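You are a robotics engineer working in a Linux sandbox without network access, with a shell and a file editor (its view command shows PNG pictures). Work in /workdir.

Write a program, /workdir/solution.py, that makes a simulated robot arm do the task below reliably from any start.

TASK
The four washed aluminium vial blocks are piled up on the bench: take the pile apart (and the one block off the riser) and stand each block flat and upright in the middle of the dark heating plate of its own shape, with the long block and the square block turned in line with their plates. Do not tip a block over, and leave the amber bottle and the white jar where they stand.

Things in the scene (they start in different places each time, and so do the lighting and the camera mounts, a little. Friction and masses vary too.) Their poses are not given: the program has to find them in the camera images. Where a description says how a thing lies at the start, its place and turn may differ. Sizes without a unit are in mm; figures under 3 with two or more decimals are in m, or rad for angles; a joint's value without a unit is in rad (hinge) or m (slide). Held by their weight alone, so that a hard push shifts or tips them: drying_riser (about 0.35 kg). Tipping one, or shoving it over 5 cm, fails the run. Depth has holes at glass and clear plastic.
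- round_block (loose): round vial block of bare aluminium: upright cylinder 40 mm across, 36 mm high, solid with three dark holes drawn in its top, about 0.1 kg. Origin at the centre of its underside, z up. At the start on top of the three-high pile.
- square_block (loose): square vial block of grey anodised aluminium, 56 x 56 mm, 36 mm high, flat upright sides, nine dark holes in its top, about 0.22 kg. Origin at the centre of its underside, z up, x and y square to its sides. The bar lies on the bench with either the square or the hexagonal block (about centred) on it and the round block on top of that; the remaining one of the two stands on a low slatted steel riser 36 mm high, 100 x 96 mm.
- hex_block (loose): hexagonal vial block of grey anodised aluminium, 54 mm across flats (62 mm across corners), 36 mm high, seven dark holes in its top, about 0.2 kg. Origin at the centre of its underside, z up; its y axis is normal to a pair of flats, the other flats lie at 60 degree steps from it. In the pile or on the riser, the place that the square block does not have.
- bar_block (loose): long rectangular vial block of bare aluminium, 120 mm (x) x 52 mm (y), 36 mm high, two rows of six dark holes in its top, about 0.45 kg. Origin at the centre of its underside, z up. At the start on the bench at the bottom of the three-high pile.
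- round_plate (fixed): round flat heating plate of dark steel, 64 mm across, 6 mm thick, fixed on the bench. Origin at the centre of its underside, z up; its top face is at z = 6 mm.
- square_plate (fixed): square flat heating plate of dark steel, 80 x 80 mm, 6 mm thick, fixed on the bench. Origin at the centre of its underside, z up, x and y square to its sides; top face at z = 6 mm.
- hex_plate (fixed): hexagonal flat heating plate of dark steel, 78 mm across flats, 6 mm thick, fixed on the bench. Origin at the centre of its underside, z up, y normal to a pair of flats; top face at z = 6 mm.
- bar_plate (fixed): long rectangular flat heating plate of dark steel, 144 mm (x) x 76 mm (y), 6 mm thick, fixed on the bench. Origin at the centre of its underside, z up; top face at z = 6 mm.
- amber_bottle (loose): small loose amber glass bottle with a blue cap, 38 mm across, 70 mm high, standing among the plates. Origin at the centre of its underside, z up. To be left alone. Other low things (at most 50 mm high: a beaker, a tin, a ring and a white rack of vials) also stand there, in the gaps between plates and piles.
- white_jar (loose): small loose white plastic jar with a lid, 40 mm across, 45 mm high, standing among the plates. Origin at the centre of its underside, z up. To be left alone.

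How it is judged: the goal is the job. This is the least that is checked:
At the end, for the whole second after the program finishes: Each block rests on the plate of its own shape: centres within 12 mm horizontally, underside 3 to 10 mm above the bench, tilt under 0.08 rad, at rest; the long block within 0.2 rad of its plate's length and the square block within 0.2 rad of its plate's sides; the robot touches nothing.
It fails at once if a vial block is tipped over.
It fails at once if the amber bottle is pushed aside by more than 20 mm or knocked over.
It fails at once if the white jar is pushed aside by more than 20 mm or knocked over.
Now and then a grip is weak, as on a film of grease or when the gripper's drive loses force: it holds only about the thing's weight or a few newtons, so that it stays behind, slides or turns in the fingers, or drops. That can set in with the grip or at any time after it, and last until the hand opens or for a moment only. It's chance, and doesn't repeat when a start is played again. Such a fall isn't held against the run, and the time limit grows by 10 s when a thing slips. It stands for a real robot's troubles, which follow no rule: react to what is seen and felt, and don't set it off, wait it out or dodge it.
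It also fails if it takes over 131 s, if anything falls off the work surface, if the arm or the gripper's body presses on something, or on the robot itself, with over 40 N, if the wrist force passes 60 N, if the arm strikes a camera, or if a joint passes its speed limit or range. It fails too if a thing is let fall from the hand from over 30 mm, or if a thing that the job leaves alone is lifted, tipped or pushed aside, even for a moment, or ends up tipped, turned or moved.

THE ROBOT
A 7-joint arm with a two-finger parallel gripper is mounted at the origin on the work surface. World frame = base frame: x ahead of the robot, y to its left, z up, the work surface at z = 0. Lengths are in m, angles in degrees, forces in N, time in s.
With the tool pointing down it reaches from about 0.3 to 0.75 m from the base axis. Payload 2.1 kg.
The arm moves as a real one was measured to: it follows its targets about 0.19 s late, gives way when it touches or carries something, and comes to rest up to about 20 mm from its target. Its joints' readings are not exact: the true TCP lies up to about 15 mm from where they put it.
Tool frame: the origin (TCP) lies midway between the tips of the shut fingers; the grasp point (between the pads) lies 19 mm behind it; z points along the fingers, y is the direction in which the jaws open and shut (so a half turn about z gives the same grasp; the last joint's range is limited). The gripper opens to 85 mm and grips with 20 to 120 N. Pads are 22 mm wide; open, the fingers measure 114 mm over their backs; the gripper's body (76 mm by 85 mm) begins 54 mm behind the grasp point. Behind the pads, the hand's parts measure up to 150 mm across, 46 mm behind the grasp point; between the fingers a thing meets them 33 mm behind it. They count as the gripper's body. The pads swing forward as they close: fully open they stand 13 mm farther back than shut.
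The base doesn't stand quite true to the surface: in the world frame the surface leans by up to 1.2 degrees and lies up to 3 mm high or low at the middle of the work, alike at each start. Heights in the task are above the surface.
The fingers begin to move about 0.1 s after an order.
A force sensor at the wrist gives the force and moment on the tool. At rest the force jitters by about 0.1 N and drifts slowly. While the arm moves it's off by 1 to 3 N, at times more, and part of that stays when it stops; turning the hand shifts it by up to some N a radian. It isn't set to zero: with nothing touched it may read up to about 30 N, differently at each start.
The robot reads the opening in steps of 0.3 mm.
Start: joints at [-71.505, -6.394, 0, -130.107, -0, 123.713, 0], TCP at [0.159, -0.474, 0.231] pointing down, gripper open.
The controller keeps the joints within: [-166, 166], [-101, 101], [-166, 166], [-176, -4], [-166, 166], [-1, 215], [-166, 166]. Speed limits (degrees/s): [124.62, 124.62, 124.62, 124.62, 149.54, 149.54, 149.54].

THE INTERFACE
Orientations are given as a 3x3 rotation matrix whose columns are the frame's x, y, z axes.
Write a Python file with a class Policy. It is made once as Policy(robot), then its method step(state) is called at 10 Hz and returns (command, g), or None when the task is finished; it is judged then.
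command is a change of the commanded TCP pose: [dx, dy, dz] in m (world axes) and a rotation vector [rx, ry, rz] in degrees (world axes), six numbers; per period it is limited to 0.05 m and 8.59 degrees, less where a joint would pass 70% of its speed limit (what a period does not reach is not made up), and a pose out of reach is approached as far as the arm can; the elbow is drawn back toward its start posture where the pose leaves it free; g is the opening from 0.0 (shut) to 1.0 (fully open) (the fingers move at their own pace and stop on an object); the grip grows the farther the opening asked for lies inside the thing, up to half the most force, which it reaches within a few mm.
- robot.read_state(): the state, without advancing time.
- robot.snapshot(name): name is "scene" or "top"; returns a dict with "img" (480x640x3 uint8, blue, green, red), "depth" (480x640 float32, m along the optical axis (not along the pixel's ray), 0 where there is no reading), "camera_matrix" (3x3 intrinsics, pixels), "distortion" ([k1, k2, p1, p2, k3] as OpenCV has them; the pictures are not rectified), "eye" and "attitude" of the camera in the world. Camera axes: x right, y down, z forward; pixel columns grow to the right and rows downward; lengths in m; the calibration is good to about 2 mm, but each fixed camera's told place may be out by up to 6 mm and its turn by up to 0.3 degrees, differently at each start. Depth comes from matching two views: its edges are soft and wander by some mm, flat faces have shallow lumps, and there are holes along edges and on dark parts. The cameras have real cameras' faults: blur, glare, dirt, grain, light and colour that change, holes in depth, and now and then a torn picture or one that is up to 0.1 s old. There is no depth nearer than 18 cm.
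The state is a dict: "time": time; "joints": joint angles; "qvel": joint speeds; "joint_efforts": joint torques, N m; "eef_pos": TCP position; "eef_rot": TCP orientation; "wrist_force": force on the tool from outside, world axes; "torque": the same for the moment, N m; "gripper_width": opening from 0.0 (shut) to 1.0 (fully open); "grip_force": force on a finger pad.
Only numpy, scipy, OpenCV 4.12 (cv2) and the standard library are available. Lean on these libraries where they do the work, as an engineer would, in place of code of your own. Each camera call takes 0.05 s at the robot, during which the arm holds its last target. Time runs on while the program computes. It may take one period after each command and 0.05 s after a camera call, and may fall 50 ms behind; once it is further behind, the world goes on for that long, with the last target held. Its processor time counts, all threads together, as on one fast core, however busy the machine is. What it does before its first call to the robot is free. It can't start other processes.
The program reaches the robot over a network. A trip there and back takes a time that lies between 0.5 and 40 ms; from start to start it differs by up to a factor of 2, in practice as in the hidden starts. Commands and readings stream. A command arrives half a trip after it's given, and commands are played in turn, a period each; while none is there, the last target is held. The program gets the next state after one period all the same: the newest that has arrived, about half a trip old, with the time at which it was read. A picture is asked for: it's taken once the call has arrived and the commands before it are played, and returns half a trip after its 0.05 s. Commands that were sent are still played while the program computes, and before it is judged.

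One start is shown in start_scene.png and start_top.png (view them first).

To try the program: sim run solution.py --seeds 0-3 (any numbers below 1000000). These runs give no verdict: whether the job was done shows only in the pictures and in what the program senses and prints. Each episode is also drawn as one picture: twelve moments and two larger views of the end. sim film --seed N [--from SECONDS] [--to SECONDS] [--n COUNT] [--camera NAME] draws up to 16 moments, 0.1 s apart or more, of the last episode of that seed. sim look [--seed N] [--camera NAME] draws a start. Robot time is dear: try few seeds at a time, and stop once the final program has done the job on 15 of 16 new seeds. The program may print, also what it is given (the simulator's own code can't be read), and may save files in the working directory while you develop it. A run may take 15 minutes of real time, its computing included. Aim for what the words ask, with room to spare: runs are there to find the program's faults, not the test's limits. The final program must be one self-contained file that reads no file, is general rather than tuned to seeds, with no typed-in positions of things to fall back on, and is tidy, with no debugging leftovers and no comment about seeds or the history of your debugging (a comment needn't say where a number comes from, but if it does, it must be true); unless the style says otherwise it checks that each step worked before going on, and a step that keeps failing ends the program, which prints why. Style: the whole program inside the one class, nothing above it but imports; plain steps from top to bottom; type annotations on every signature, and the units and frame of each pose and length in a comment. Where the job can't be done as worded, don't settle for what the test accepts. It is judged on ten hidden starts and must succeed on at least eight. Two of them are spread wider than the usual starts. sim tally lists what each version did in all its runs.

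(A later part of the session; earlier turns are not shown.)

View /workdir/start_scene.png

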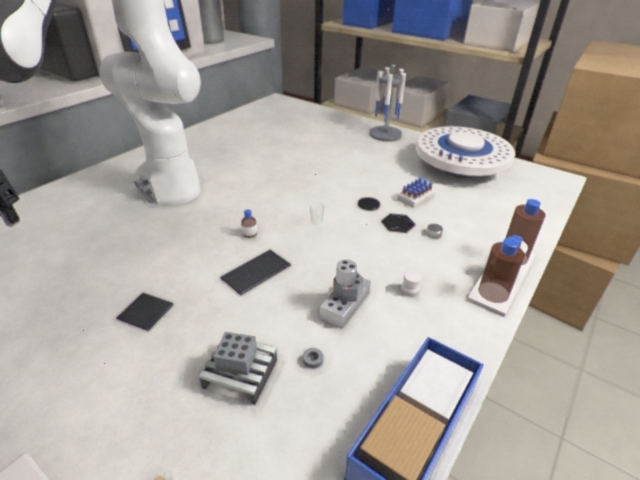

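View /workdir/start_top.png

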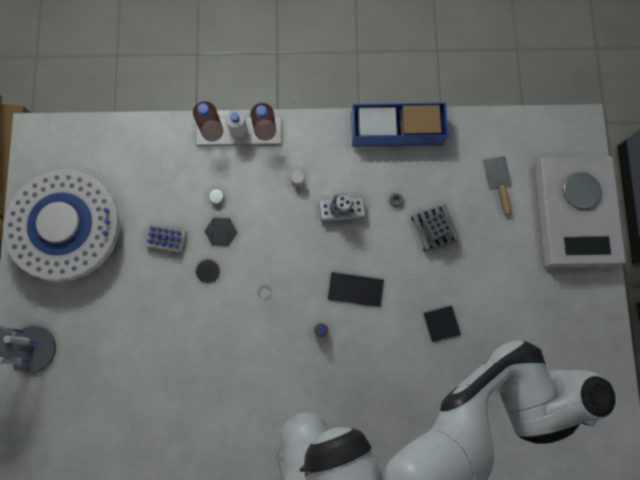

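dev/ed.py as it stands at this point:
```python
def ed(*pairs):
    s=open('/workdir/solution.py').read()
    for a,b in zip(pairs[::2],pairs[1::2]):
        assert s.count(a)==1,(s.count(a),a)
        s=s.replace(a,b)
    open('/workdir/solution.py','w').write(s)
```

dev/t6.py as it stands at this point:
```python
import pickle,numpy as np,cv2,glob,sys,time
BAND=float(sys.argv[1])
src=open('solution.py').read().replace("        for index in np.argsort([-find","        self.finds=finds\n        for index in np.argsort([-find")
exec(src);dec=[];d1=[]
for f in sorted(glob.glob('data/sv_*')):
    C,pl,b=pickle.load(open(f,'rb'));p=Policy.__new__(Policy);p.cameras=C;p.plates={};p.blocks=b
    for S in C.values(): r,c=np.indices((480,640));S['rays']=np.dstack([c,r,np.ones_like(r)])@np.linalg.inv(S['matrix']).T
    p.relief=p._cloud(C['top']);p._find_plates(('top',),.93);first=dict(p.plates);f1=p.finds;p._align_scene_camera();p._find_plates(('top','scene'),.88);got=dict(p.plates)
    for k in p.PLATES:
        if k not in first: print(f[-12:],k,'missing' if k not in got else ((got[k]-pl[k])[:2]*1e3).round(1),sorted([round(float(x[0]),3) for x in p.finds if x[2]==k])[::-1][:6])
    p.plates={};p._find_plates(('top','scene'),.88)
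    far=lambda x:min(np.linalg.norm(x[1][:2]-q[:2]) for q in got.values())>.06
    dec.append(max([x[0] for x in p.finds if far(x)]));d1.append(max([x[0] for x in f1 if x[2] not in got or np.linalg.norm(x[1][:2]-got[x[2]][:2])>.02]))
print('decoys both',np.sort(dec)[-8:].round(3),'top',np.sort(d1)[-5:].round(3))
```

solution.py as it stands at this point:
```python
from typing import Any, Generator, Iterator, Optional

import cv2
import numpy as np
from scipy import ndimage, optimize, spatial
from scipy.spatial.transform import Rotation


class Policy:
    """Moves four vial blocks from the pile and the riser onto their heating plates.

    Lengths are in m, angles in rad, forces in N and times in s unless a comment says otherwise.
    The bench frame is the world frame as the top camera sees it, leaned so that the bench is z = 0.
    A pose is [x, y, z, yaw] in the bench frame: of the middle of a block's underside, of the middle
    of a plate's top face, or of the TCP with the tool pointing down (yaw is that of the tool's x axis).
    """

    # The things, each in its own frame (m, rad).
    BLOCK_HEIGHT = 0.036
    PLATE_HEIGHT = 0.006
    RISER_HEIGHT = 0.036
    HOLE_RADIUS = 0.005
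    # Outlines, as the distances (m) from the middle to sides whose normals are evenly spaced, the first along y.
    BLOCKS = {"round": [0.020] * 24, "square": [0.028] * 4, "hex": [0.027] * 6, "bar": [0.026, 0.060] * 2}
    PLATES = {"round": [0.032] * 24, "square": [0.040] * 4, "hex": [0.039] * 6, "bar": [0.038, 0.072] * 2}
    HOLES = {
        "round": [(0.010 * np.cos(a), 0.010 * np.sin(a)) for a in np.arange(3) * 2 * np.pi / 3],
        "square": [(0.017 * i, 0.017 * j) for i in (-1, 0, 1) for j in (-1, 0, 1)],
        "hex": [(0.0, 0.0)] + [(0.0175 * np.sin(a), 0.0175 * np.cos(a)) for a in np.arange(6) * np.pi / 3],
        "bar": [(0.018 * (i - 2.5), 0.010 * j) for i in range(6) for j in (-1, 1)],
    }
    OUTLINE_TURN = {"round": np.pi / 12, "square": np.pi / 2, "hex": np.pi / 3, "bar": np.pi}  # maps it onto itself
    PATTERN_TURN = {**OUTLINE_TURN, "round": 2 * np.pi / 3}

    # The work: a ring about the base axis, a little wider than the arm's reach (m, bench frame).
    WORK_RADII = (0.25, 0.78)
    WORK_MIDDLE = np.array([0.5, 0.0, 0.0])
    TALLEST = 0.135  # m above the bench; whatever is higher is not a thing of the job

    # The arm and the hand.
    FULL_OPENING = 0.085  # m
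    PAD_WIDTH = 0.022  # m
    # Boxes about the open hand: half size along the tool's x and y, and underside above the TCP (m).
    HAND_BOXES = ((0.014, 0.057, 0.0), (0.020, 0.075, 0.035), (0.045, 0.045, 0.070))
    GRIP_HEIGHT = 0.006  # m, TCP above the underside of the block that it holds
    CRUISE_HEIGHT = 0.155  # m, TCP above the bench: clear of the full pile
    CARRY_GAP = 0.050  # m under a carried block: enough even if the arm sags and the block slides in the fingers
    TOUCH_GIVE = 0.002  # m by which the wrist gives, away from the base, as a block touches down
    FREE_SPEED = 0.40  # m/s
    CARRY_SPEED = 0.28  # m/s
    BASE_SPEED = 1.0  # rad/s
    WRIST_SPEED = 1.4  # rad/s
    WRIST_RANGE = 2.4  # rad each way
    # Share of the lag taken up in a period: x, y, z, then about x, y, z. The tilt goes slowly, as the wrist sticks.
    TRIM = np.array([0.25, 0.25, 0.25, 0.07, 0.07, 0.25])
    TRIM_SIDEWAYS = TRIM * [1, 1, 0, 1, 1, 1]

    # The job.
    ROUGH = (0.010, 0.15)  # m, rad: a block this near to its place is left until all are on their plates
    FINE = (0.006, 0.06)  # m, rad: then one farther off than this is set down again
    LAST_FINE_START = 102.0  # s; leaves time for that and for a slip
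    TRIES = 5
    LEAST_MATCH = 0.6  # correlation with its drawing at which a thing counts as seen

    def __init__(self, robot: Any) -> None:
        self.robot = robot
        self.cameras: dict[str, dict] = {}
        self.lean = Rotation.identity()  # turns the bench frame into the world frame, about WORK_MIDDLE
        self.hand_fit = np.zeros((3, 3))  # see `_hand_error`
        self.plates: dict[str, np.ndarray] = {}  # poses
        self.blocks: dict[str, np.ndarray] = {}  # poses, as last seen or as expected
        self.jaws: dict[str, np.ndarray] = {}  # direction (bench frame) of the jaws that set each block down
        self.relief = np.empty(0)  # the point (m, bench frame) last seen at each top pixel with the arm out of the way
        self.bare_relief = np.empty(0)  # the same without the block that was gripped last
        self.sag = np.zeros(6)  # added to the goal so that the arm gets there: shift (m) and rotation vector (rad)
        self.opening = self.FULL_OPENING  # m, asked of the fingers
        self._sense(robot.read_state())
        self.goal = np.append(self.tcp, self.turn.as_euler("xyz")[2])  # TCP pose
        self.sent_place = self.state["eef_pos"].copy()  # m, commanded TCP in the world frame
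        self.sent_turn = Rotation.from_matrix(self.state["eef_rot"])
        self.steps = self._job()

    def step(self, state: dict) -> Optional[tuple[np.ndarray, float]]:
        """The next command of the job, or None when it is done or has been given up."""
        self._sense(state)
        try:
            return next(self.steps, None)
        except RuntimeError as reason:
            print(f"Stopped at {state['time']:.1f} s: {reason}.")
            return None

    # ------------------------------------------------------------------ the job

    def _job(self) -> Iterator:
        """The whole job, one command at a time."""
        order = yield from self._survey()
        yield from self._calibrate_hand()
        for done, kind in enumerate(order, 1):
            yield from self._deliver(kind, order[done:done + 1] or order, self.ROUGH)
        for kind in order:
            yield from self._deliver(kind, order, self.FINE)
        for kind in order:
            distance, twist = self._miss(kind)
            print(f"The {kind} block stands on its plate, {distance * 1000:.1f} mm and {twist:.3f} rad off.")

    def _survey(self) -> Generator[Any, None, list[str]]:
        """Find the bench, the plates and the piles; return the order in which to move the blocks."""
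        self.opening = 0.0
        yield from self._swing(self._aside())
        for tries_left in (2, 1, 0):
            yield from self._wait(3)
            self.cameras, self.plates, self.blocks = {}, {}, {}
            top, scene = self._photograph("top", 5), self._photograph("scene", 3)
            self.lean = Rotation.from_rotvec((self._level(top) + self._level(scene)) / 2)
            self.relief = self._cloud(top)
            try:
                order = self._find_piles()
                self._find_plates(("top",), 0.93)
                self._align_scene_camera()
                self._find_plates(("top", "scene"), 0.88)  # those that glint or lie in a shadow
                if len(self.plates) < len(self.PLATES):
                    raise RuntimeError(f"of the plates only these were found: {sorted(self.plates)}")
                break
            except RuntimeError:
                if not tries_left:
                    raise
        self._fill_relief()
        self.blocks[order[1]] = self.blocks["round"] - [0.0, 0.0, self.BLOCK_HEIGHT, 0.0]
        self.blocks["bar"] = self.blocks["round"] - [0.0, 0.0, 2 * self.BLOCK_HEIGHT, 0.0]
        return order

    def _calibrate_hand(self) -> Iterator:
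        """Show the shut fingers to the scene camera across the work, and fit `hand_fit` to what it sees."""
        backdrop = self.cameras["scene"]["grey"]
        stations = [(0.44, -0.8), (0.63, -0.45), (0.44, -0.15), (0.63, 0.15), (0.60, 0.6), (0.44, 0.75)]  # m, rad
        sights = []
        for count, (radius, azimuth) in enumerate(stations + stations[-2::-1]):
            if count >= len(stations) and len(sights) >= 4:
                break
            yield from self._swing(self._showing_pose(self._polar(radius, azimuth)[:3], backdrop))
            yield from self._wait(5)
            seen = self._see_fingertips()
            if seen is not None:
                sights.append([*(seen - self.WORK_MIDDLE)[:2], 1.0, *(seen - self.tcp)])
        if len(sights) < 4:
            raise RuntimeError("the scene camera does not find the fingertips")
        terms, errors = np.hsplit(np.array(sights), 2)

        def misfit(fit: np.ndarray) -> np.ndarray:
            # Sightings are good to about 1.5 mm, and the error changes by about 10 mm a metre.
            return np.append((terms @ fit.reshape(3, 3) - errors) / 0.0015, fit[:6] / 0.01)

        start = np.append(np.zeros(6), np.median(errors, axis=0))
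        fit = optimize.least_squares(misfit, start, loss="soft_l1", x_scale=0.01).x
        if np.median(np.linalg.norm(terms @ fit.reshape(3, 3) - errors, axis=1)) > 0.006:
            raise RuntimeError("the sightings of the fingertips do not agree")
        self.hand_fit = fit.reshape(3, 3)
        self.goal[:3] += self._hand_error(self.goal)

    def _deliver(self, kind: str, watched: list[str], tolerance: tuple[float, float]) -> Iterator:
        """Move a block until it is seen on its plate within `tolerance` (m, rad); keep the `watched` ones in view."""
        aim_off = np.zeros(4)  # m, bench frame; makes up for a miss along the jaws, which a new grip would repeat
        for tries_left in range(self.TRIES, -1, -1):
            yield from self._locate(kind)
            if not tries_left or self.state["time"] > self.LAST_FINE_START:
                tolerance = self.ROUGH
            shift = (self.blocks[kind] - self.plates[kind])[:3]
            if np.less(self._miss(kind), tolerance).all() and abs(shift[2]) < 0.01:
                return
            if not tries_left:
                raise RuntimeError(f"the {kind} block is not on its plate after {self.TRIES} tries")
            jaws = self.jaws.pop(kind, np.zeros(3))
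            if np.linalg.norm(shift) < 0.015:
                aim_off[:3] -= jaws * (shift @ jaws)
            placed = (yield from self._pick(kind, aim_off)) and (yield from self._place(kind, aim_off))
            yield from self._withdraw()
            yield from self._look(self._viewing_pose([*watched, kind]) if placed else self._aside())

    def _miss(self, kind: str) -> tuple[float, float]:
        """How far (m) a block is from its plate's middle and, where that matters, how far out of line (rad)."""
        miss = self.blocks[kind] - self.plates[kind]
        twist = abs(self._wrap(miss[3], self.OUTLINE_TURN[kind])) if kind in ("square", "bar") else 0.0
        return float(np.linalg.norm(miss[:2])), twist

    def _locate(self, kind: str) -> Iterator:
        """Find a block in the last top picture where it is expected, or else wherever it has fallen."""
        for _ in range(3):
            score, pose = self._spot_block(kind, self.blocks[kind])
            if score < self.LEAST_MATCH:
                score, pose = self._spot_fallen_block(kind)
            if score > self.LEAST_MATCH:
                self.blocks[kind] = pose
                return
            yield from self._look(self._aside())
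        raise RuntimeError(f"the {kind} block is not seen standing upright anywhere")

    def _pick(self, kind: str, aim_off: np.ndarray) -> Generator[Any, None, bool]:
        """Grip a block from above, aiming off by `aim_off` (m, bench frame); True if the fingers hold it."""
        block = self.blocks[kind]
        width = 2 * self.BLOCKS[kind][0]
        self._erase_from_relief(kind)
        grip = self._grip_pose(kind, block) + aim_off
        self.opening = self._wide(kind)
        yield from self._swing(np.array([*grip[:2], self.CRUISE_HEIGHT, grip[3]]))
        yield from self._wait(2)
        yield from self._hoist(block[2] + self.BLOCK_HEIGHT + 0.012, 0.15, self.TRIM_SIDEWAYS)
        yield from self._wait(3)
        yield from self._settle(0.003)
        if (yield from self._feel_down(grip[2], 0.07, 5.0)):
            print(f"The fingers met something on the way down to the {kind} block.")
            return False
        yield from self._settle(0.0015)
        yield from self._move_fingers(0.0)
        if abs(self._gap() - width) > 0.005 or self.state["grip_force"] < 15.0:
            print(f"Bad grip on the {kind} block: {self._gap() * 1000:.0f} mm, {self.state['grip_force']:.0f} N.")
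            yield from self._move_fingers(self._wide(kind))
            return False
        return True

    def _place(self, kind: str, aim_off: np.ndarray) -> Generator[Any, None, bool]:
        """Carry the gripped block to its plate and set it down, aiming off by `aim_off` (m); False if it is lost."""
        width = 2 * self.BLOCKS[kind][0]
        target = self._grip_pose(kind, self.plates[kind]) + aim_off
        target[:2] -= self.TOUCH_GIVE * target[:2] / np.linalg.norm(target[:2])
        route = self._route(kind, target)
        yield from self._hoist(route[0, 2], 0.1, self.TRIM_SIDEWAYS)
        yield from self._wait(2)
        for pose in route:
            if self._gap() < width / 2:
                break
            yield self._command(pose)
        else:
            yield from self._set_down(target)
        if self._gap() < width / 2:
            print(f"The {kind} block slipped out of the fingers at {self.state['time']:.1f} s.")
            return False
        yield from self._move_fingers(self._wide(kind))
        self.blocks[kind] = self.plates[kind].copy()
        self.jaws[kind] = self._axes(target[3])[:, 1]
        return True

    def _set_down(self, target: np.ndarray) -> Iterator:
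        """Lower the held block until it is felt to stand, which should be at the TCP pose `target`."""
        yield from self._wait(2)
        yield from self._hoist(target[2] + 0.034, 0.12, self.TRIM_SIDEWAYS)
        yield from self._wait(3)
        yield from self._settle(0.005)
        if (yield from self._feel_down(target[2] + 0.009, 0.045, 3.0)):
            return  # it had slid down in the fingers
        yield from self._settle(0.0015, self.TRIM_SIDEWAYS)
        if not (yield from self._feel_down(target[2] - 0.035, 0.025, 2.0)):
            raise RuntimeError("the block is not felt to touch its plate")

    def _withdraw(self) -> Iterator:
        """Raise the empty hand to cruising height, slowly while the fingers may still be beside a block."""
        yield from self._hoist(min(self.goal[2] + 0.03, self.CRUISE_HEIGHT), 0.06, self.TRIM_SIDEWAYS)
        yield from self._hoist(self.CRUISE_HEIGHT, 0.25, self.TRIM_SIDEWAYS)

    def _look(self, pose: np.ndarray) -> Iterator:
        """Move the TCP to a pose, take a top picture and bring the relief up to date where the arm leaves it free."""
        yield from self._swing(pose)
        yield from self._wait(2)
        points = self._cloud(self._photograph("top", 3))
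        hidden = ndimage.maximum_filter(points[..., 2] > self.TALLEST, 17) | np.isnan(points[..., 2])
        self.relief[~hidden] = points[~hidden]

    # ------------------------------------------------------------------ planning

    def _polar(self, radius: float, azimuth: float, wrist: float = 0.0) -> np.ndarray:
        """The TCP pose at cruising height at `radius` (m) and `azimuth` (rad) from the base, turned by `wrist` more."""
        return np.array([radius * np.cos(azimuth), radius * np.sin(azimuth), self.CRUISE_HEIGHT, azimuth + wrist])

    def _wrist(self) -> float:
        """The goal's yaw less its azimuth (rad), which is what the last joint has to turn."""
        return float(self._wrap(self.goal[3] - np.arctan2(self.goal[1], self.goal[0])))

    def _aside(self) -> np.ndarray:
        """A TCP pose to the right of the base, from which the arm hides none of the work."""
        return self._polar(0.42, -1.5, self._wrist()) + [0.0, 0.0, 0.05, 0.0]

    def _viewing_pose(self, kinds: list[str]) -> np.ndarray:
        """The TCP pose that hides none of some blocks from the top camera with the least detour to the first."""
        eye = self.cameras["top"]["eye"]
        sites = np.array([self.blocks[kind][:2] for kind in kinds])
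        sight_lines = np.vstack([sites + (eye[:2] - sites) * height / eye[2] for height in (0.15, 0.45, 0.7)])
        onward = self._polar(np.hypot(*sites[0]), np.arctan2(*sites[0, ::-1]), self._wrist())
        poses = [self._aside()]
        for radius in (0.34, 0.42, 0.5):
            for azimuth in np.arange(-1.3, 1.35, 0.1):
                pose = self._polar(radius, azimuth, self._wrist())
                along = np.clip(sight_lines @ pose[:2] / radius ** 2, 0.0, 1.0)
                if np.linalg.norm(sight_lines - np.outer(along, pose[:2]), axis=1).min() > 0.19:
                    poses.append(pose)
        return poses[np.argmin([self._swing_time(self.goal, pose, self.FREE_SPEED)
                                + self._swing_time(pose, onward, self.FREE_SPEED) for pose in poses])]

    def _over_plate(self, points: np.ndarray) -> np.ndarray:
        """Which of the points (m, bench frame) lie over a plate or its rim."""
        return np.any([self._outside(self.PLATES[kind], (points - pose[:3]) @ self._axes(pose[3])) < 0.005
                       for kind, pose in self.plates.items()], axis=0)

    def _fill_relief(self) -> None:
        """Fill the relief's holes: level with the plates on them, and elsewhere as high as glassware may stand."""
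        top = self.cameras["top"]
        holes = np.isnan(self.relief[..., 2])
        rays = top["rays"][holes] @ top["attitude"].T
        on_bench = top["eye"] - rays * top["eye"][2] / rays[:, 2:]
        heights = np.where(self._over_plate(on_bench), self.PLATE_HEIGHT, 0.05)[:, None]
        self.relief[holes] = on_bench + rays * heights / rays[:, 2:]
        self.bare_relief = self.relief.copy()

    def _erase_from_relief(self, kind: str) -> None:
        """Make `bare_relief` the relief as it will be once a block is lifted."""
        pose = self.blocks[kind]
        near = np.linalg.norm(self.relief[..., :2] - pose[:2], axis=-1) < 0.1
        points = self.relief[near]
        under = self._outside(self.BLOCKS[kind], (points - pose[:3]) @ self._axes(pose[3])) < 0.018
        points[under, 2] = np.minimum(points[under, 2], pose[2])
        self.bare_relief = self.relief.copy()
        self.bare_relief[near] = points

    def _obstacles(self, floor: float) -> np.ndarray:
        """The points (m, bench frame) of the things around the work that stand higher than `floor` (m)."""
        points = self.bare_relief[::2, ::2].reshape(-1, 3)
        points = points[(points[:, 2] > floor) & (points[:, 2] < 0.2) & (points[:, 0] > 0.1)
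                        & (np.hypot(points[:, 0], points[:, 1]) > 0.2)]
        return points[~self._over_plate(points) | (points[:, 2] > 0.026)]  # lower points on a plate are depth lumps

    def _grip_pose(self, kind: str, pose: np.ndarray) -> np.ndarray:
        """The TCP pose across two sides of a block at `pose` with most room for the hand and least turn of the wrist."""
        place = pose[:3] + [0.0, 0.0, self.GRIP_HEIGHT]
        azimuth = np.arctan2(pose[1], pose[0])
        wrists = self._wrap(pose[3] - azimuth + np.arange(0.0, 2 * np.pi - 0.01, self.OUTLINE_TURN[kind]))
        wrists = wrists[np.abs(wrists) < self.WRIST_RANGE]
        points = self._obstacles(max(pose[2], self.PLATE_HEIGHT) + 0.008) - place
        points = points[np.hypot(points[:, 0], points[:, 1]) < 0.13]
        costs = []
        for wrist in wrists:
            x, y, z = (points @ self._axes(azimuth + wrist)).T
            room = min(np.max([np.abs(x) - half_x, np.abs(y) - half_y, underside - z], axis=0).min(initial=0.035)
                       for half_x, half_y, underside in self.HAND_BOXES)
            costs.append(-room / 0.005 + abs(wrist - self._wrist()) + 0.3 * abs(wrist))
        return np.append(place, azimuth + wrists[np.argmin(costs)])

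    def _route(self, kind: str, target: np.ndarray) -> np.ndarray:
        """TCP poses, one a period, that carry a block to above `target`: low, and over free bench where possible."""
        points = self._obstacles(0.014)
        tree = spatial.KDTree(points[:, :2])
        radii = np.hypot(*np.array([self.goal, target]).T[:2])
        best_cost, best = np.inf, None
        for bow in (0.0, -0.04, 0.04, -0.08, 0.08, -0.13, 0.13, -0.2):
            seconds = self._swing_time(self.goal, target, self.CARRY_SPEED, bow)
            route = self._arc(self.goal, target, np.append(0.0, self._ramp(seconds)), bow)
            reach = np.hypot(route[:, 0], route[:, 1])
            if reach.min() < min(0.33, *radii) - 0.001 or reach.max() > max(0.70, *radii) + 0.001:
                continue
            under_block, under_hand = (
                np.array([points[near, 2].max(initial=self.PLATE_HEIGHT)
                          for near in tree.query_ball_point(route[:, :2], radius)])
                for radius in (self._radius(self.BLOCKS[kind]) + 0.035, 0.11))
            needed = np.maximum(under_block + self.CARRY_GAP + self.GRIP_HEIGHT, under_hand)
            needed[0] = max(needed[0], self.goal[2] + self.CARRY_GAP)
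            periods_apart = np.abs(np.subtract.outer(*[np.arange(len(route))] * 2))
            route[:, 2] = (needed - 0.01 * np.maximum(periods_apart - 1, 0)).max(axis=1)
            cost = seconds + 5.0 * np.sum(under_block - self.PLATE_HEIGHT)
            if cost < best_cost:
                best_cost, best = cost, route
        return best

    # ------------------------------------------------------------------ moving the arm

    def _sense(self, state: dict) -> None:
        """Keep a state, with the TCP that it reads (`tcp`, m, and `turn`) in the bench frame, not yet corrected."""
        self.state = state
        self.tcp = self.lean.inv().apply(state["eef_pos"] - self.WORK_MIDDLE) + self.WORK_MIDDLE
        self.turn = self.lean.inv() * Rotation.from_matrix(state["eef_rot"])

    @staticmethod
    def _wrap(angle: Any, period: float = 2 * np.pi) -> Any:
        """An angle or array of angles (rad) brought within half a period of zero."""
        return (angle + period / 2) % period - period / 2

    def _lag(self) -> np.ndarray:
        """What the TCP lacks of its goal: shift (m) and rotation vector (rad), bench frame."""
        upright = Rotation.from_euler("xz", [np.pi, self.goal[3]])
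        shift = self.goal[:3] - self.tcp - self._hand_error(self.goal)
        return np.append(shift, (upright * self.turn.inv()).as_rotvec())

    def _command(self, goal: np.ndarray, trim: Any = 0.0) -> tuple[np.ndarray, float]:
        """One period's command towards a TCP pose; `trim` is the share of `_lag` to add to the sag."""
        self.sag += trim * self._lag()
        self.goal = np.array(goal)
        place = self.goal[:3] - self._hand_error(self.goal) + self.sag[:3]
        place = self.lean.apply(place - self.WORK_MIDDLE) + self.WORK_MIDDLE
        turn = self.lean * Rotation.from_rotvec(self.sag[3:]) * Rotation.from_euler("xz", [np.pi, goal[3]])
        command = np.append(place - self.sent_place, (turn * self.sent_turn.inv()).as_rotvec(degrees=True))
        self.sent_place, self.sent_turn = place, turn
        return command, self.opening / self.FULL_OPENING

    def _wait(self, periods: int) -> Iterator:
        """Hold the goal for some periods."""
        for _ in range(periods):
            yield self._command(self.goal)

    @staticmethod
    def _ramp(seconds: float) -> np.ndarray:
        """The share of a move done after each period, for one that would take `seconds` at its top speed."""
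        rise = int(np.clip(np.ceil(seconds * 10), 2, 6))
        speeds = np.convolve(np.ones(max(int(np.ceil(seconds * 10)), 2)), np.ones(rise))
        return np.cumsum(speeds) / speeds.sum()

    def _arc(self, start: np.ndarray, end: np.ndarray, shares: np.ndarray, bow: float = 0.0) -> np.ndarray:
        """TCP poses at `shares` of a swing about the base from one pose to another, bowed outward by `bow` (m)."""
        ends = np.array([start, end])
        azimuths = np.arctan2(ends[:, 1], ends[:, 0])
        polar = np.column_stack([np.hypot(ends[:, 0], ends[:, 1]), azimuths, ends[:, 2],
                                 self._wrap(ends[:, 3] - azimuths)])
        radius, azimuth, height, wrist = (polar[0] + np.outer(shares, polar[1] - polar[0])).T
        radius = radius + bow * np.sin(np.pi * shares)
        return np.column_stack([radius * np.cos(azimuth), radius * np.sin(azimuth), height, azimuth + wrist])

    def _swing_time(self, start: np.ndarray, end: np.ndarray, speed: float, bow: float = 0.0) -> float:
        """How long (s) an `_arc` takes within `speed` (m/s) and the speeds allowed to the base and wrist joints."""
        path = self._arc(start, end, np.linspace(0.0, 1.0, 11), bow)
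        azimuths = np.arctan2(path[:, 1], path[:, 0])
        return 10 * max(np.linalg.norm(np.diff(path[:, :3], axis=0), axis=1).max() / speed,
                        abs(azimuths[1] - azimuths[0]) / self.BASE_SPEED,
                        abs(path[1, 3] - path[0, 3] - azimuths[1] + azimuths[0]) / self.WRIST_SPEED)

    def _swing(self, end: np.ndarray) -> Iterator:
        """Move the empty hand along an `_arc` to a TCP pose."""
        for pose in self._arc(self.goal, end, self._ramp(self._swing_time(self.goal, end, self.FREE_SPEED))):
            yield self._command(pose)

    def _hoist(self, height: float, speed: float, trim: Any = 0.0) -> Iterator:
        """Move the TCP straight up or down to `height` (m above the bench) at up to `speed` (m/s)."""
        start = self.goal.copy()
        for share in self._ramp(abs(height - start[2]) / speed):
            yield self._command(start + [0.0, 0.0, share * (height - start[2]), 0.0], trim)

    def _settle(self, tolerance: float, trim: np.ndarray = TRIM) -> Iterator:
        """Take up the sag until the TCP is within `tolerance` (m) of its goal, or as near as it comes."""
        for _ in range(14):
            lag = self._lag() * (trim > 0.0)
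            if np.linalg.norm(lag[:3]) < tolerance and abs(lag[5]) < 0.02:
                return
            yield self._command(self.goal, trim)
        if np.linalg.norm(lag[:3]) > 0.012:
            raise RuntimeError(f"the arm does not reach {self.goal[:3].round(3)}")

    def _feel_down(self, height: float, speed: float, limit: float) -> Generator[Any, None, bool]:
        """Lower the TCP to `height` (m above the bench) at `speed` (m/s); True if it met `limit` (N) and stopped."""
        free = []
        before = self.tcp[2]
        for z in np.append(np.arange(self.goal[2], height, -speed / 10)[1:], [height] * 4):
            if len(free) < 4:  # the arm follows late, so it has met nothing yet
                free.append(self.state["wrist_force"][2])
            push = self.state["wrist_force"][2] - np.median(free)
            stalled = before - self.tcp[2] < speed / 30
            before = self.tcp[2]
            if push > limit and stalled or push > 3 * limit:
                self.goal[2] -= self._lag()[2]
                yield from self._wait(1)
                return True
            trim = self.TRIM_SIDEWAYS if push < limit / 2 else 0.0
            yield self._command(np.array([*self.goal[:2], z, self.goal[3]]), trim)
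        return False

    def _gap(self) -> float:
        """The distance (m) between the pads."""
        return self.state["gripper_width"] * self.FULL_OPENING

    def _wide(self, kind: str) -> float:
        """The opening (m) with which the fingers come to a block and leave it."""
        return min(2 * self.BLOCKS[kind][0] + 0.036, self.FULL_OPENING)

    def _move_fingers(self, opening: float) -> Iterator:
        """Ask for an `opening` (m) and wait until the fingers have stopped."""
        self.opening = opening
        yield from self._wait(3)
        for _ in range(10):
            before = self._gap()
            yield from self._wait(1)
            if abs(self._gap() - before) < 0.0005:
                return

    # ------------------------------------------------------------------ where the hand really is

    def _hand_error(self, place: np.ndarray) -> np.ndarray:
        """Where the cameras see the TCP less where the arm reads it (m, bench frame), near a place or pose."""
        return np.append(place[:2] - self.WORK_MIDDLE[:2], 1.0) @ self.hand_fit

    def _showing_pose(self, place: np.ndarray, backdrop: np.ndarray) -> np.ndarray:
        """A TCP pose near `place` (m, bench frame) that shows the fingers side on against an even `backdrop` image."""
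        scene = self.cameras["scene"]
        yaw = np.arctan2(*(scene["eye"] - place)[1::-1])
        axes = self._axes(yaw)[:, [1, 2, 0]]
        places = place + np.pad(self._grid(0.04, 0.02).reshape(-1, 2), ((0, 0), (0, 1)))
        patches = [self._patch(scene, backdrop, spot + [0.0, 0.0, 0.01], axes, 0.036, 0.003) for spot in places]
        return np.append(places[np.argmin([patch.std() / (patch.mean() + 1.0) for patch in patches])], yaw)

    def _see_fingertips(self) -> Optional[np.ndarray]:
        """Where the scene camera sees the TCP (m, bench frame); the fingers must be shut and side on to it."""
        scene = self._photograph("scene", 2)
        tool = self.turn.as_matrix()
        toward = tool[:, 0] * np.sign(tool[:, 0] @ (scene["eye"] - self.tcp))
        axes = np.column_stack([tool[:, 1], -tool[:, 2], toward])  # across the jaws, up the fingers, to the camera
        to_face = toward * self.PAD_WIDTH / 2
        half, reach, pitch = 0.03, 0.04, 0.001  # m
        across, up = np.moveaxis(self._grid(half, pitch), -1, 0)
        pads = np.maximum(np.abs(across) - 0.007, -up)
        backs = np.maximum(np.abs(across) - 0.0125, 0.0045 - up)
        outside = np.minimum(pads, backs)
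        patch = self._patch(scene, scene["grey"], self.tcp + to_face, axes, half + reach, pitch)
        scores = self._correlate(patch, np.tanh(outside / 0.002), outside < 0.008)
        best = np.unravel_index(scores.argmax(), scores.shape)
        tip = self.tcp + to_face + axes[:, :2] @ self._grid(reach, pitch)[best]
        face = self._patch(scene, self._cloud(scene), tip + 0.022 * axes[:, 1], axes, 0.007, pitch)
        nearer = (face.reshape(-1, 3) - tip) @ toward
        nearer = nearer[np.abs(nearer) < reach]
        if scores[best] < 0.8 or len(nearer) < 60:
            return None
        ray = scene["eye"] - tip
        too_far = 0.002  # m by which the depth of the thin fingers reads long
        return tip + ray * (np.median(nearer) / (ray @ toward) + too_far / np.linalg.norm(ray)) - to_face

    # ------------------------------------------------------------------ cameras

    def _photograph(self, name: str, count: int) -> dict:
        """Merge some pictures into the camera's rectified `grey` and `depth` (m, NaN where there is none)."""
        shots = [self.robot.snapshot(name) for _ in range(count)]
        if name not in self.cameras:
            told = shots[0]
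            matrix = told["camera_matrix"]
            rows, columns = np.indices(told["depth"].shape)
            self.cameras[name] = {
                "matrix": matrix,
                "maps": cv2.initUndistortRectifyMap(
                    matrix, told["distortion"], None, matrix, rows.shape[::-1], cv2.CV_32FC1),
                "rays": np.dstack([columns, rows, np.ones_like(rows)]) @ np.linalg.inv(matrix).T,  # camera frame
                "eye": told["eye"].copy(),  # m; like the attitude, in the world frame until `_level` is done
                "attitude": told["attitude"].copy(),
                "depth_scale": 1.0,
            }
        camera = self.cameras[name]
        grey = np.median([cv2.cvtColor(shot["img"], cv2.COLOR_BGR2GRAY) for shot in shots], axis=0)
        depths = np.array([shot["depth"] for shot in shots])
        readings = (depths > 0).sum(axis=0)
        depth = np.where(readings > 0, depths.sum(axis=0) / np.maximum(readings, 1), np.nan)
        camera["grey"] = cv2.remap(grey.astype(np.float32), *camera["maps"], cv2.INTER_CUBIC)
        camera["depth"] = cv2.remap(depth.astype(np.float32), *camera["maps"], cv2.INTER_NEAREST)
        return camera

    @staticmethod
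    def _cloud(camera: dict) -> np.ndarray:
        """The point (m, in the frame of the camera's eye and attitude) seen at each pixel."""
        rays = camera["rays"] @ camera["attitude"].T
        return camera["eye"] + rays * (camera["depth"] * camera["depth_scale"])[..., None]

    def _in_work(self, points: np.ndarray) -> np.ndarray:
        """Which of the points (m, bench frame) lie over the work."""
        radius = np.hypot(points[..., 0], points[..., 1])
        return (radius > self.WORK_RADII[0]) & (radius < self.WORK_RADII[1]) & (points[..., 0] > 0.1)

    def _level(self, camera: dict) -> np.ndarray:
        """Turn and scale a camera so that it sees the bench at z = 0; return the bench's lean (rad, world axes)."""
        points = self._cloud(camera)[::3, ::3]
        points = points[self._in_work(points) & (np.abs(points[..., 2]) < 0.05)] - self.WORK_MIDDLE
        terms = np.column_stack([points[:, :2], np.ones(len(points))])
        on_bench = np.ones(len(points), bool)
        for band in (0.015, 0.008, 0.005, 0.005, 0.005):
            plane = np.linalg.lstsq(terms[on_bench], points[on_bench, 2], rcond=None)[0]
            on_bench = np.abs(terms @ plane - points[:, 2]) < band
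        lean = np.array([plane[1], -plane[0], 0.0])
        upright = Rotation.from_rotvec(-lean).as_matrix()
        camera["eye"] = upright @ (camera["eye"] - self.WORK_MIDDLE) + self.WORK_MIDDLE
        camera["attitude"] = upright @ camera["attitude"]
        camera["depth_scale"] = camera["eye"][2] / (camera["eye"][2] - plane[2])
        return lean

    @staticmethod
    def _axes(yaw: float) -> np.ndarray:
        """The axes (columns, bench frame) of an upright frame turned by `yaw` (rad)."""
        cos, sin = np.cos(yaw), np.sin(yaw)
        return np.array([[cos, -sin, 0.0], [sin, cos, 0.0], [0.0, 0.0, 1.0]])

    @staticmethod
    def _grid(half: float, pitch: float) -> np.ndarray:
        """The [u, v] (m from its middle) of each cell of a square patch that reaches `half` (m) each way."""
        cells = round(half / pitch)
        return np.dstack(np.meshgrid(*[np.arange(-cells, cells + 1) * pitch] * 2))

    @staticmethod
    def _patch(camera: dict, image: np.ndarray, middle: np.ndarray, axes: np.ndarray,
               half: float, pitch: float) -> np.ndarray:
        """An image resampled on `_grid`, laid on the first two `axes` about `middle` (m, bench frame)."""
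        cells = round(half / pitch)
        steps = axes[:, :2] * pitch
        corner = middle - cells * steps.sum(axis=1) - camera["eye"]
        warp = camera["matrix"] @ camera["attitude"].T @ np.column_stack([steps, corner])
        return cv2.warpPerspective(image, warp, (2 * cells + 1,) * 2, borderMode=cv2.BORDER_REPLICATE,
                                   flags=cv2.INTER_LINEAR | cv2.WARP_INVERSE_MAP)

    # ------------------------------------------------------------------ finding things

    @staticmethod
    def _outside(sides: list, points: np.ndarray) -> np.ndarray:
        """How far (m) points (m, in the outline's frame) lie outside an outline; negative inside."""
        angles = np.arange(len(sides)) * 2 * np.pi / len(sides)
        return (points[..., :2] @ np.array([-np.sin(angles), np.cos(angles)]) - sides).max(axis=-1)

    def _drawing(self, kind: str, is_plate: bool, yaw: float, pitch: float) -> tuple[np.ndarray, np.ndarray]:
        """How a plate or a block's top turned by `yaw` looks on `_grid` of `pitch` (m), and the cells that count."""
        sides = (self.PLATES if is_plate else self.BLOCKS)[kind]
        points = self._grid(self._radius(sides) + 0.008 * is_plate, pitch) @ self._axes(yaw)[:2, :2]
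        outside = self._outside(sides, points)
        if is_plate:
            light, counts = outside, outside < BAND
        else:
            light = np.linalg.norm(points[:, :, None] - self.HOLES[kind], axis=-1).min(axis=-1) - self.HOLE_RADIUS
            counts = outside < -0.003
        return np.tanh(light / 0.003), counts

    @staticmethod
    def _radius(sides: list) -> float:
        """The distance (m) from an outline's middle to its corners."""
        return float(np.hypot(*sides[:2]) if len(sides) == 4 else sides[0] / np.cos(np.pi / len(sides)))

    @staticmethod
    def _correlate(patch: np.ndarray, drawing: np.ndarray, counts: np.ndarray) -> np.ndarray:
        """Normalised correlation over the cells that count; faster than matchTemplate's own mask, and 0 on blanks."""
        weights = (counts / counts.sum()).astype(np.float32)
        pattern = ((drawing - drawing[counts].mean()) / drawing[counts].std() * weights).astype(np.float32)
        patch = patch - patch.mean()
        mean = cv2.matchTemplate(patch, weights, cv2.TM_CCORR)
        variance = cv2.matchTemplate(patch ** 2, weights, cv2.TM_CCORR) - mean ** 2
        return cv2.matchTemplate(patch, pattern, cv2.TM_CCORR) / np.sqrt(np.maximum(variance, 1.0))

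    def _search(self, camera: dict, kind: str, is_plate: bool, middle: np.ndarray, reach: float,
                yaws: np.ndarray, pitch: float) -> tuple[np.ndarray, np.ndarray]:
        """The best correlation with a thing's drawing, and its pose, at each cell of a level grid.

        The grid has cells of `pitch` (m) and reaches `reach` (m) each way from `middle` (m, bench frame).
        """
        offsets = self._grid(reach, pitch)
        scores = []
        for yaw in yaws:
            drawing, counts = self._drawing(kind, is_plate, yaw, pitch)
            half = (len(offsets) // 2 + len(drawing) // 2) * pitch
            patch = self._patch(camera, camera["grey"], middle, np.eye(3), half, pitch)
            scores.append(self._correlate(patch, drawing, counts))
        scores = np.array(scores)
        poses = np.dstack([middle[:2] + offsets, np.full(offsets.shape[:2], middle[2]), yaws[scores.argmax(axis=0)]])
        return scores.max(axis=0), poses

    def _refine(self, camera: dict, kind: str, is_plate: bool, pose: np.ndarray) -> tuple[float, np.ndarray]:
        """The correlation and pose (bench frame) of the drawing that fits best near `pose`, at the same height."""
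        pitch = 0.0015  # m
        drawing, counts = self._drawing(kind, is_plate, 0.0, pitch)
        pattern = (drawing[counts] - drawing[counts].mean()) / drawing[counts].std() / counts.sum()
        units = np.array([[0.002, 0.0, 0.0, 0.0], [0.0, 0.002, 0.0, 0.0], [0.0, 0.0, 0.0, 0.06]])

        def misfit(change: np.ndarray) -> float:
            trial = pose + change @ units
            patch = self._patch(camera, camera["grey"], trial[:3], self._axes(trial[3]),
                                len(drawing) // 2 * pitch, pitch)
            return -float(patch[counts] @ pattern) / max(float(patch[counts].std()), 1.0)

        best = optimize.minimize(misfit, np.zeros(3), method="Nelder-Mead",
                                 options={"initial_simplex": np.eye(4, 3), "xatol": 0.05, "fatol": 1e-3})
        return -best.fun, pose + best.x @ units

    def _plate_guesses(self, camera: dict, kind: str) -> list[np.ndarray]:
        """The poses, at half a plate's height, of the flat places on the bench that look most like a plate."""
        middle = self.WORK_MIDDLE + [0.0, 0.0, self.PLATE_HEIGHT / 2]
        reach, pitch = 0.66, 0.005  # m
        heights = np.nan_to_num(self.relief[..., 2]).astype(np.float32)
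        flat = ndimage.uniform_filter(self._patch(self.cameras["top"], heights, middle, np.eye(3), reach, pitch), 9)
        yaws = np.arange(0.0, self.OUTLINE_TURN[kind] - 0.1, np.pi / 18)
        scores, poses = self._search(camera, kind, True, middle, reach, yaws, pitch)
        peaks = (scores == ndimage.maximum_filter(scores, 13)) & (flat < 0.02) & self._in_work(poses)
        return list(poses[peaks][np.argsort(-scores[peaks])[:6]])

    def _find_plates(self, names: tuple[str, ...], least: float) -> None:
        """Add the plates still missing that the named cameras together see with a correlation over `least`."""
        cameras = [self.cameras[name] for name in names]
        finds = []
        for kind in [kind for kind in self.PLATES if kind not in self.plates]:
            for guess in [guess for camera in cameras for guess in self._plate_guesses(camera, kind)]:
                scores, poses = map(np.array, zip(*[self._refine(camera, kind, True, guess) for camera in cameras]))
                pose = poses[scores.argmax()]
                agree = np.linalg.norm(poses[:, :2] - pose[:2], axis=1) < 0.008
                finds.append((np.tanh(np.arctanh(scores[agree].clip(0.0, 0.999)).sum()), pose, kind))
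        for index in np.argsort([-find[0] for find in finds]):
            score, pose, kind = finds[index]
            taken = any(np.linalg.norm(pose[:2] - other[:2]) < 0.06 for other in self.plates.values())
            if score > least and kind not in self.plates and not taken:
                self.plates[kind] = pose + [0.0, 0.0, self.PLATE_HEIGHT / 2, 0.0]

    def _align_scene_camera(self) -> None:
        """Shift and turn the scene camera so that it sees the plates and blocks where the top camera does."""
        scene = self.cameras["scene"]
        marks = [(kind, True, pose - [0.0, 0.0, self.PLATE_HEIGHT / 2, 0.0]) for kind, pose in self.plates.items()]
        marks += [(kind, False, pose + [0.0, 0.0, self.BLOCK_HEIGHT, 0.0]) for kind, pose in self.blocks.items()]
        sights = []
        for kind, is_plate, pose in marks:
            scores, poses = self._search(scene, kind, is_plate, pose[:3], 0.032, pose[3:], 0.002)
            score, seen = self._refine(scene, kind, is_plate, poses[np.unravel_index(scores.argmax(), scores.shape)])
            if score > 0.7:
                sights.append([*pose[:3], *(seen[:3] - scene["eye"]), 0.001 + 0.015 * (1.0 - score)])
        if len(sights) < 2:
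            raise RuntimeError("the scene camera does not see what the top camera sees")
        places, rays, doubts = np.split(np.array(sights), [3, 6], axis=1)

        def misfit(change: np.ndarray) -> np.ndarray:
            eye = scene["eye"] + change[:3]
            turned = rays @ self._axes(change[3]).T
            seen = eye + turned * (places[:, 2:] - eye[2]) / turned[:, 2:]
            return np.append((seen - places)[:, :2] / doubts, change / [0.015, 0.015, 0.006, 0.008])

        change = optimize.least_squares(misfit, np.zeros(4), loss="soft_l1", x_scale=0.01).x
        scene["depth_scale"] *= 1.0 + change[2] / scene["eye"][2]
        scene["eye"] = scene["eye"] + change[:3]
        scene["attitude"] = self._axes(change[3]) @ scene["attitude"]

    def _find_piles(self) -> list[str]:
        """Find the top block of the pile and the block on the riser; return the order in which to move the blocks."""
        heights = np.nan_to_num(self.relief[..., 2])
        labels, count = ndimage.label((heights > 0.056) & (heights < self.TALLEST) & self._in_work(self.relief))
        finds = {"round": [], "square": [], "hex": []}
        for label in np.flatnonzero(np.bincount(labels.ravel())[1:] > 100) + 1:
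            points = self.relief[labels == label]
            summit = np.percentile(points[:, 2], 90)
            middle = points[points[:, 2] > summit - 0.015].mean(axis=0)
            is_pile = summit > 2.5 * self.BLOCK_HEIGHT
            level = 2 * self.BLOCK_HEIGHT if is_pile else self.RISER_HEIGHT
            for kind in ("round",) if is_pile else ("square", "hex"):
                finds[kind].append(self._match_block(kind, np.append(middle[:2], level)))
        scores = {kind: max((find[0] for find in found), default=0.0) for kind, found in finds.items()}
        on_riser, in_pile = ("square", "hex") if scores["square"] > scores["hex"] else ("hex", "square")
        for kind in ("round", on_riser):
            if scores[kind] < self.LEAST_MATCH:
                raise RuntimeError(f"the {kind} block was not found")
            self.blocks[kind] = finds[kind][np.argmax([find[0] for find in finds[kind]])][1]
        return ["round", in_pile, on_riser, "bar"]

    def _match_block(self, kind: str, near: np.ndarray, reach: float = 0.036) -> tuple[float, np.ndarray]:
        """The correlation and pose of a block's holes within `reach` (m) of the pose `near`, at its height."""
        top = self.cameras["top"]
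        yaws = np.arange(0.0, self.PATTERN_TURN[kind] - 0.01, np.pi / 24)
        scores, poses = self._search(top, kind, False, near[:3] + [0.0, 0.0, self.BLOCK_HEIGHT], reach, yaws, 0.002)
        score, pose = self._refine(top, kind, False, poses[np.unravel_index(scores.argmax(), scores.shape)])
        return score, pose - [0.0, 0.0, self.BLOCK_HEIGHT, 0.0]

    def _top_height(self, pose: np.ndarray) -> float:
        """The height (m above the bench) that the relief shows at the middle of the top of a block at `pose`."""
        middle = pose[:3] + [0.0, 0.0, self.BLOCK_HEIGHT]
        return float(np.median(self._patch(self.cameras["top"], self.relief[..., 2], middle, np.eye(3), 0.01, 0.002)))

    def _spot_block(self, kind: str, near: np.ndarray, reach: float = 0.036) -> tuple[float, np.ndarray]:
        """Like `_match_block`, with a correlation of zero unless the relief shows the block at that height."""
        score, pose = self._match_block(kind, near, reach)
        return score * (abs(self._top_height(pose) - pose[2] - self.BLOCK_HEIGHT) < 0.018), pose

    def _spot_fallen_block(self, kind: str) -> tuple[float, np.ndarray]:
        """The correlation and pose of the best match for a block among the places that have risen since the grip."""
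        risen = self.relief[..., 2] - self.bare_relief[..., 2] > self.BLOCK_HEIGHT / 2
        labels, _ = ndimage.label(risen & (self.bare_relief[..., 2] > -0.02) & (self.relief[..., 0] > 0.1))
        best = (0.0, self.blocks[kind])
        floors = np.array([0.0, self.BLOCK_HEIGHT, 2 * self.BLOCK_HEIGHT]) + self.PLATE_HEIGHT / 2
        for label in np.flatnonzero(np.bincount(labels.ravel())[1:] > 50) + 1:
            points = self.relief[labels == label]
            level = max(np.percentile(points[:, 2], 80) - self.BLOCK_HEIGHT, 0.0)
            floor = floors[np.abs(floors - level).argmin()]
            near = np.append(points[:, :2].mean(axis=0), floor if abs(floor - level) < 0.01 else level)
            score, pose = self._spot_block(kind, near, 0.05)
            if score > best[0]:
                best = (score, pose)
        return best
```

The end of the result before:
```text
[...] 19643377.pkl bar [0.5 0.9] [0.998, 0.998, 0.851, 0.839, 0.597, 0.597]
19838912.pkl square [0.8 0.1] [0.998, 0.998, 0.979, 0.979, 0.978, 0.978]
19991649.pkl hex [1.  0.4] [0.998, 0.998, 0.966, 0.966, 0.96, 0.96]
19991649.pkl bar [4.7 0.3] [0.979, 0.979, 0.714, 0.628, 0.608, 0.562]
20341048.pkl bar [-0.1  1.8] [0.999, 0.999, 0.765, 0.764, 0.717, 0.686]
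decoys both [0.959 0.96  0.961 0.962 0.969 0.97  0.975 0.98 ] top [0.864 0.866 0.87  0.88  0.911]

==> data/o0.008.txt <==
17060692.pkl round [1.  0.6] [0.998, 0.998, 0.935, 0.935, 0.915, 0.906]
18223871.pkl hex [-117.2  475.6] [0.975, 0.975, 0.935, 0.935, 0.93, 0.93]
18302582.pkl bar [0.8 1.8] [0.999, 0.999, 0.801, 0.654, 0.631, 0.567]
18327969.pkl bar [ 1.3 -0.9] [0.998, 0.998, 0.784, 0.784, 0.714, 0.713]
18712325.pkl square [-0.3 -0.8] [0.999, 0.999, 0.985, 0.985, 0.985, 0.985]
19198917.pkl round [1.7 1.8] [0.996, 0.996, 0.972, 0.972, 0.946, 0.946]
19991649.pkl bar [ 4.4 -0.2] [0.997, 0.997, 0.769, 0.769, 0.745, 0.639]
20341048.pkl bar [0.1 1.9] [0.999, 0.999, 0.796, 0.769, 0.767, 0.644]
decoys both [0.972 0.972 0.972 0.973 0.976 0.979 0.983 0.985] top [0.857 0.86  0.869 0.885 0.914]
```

```bash
cd /workdir; sed -i 's/, outside < BAND/, np.abs(outside) < BAND/' solution.py; cat >> dev/t6.py <<'E'
E
python3 - <<'E'
s=open('dev/t6.py').read()
s=s.replace("dec=[];","dec=[];V=[];").replace("    dec.append(","""    x=max([x for x in p.finds if far(x)],key=lambda x:x[0]);im=np.vstack([cv2.normalize(p._patch(c,c['grey'],x[1][:3],np.eye(3),.07,.001),None,0,255,32).astype('u1') for c in C.values()]);cv2.putText(im,'%s %.3f'%(x[2],x[0]),(2,12),0,.45,0);V.append((x[0],im))
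    dec.append(""")+"V.sort(key=lambda v:-v[0]);cv2.imwrite('pics/p.png',np.vstack([np.hstack([v[1] for v in V[i:i+10]]) for i in(0,10)]))\n"
open('dev/t6.py','w').write(s)
E
OMP_NUM_THREADS=1 python3 dev/t6.py 0.007 | tail -1
```

View /workdir/pics/p.png

```text
decoys both [0.964 0.965 0.966 0.971 0.972 0.974 0.975 0.977] top [0.837 0.861 0.863 0.87  0.88 ]
```

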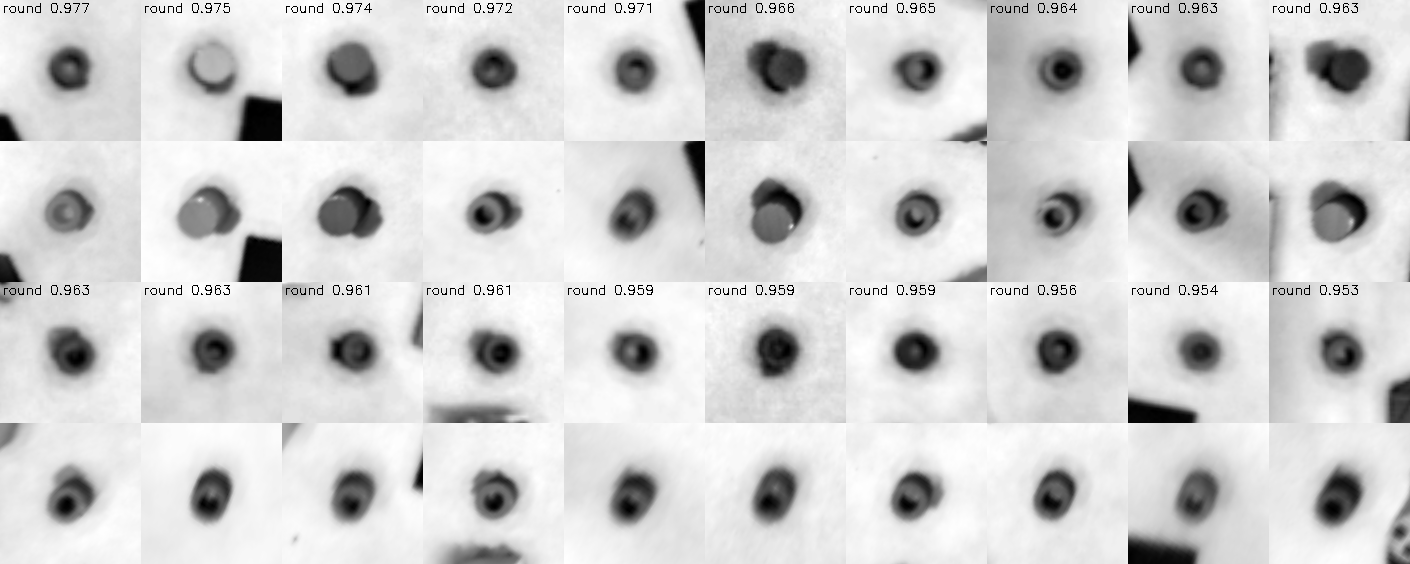

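```bash
cd /workdir/dev; python3 - <<'E'
from ed import ed
ed("np.abs(outside) < BAND","np.abs(outside) < 0.008",
'''                scores, poses = map(np.array, zip(*[self._refine(camera, kind, True, guess) for camera in cameras]))
''','''                scores, poses = map(np.array, zip(*[self._fit_plate(camera, kind, guess) for camera in cameras]))
''',
'''    def _find_plates(''','''    def _fit_plate(self, camera: dict, kind: str, guess: np.ndarray) -> tuple[float, np.ndarray]:
        """Like `_refine`, with a correlation of zero for a dark thing that is smaller than the plate."""
        score, pose = self._refine(camera, kind, True, guess)
        half, pitch = self._radius(self.PLATES[kind]) + 0.008, 0.002  # m
        outside = self._outside(self.PLATES[kind], self._grid(half, pitch))
        patch = self._patch(camera, camera["grey"], pose[:3], self._axes(pose[3]), half, pitch)
        around, rim, core = (np.median(patch[np.abs(outside - offset) < 0.002]) for offset in (0.006, -0.005, -0.014))
        return score * (around - rim > 0.6 * (around - core)), pose

    def _find_plates(''',
'''("top", "scene"), 0.88)''','''("top", "scene"), 0.85)''')
E
cd ..; sed -i 's/,\.88)/,.85)/g' dev/t6.py; OMP_NUM_THREADS=1 python3 dev/t6.py 0
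```

```text
17060692.pkl round [1.  0.6] [0.997, 0.997, 0.841, 0.841, 0.783, 0.776]
18223871.pkl hex [-117.2  477. ] [0.927, 0.927, 0.906, 0.897, 0.863, 0.863]
18302582.pkl bar [0.8 1.8] [0.998, 0.998, 0.74, 0.714, 0.702, 0.678]
18327969.pkl bar [ 1.3 -0.8] [0.996, 0.996, 0.747, 0.722, 0.721, 0.672]
19198917.pkl round [1.7 1.6] [0.995, 0.995, 0.706, 0.623, 0.623, 0.621]
19991649.pkl bar [4.4 0. ] [0.995, 0.995, 0.814, 0.814, 0.735, 0.688]
decoys both [0.861 0.887 0.896 0.901 0.906 0.944 0.945 0.945] top [0.764 0.769 0.799 0.828 0.865]
```

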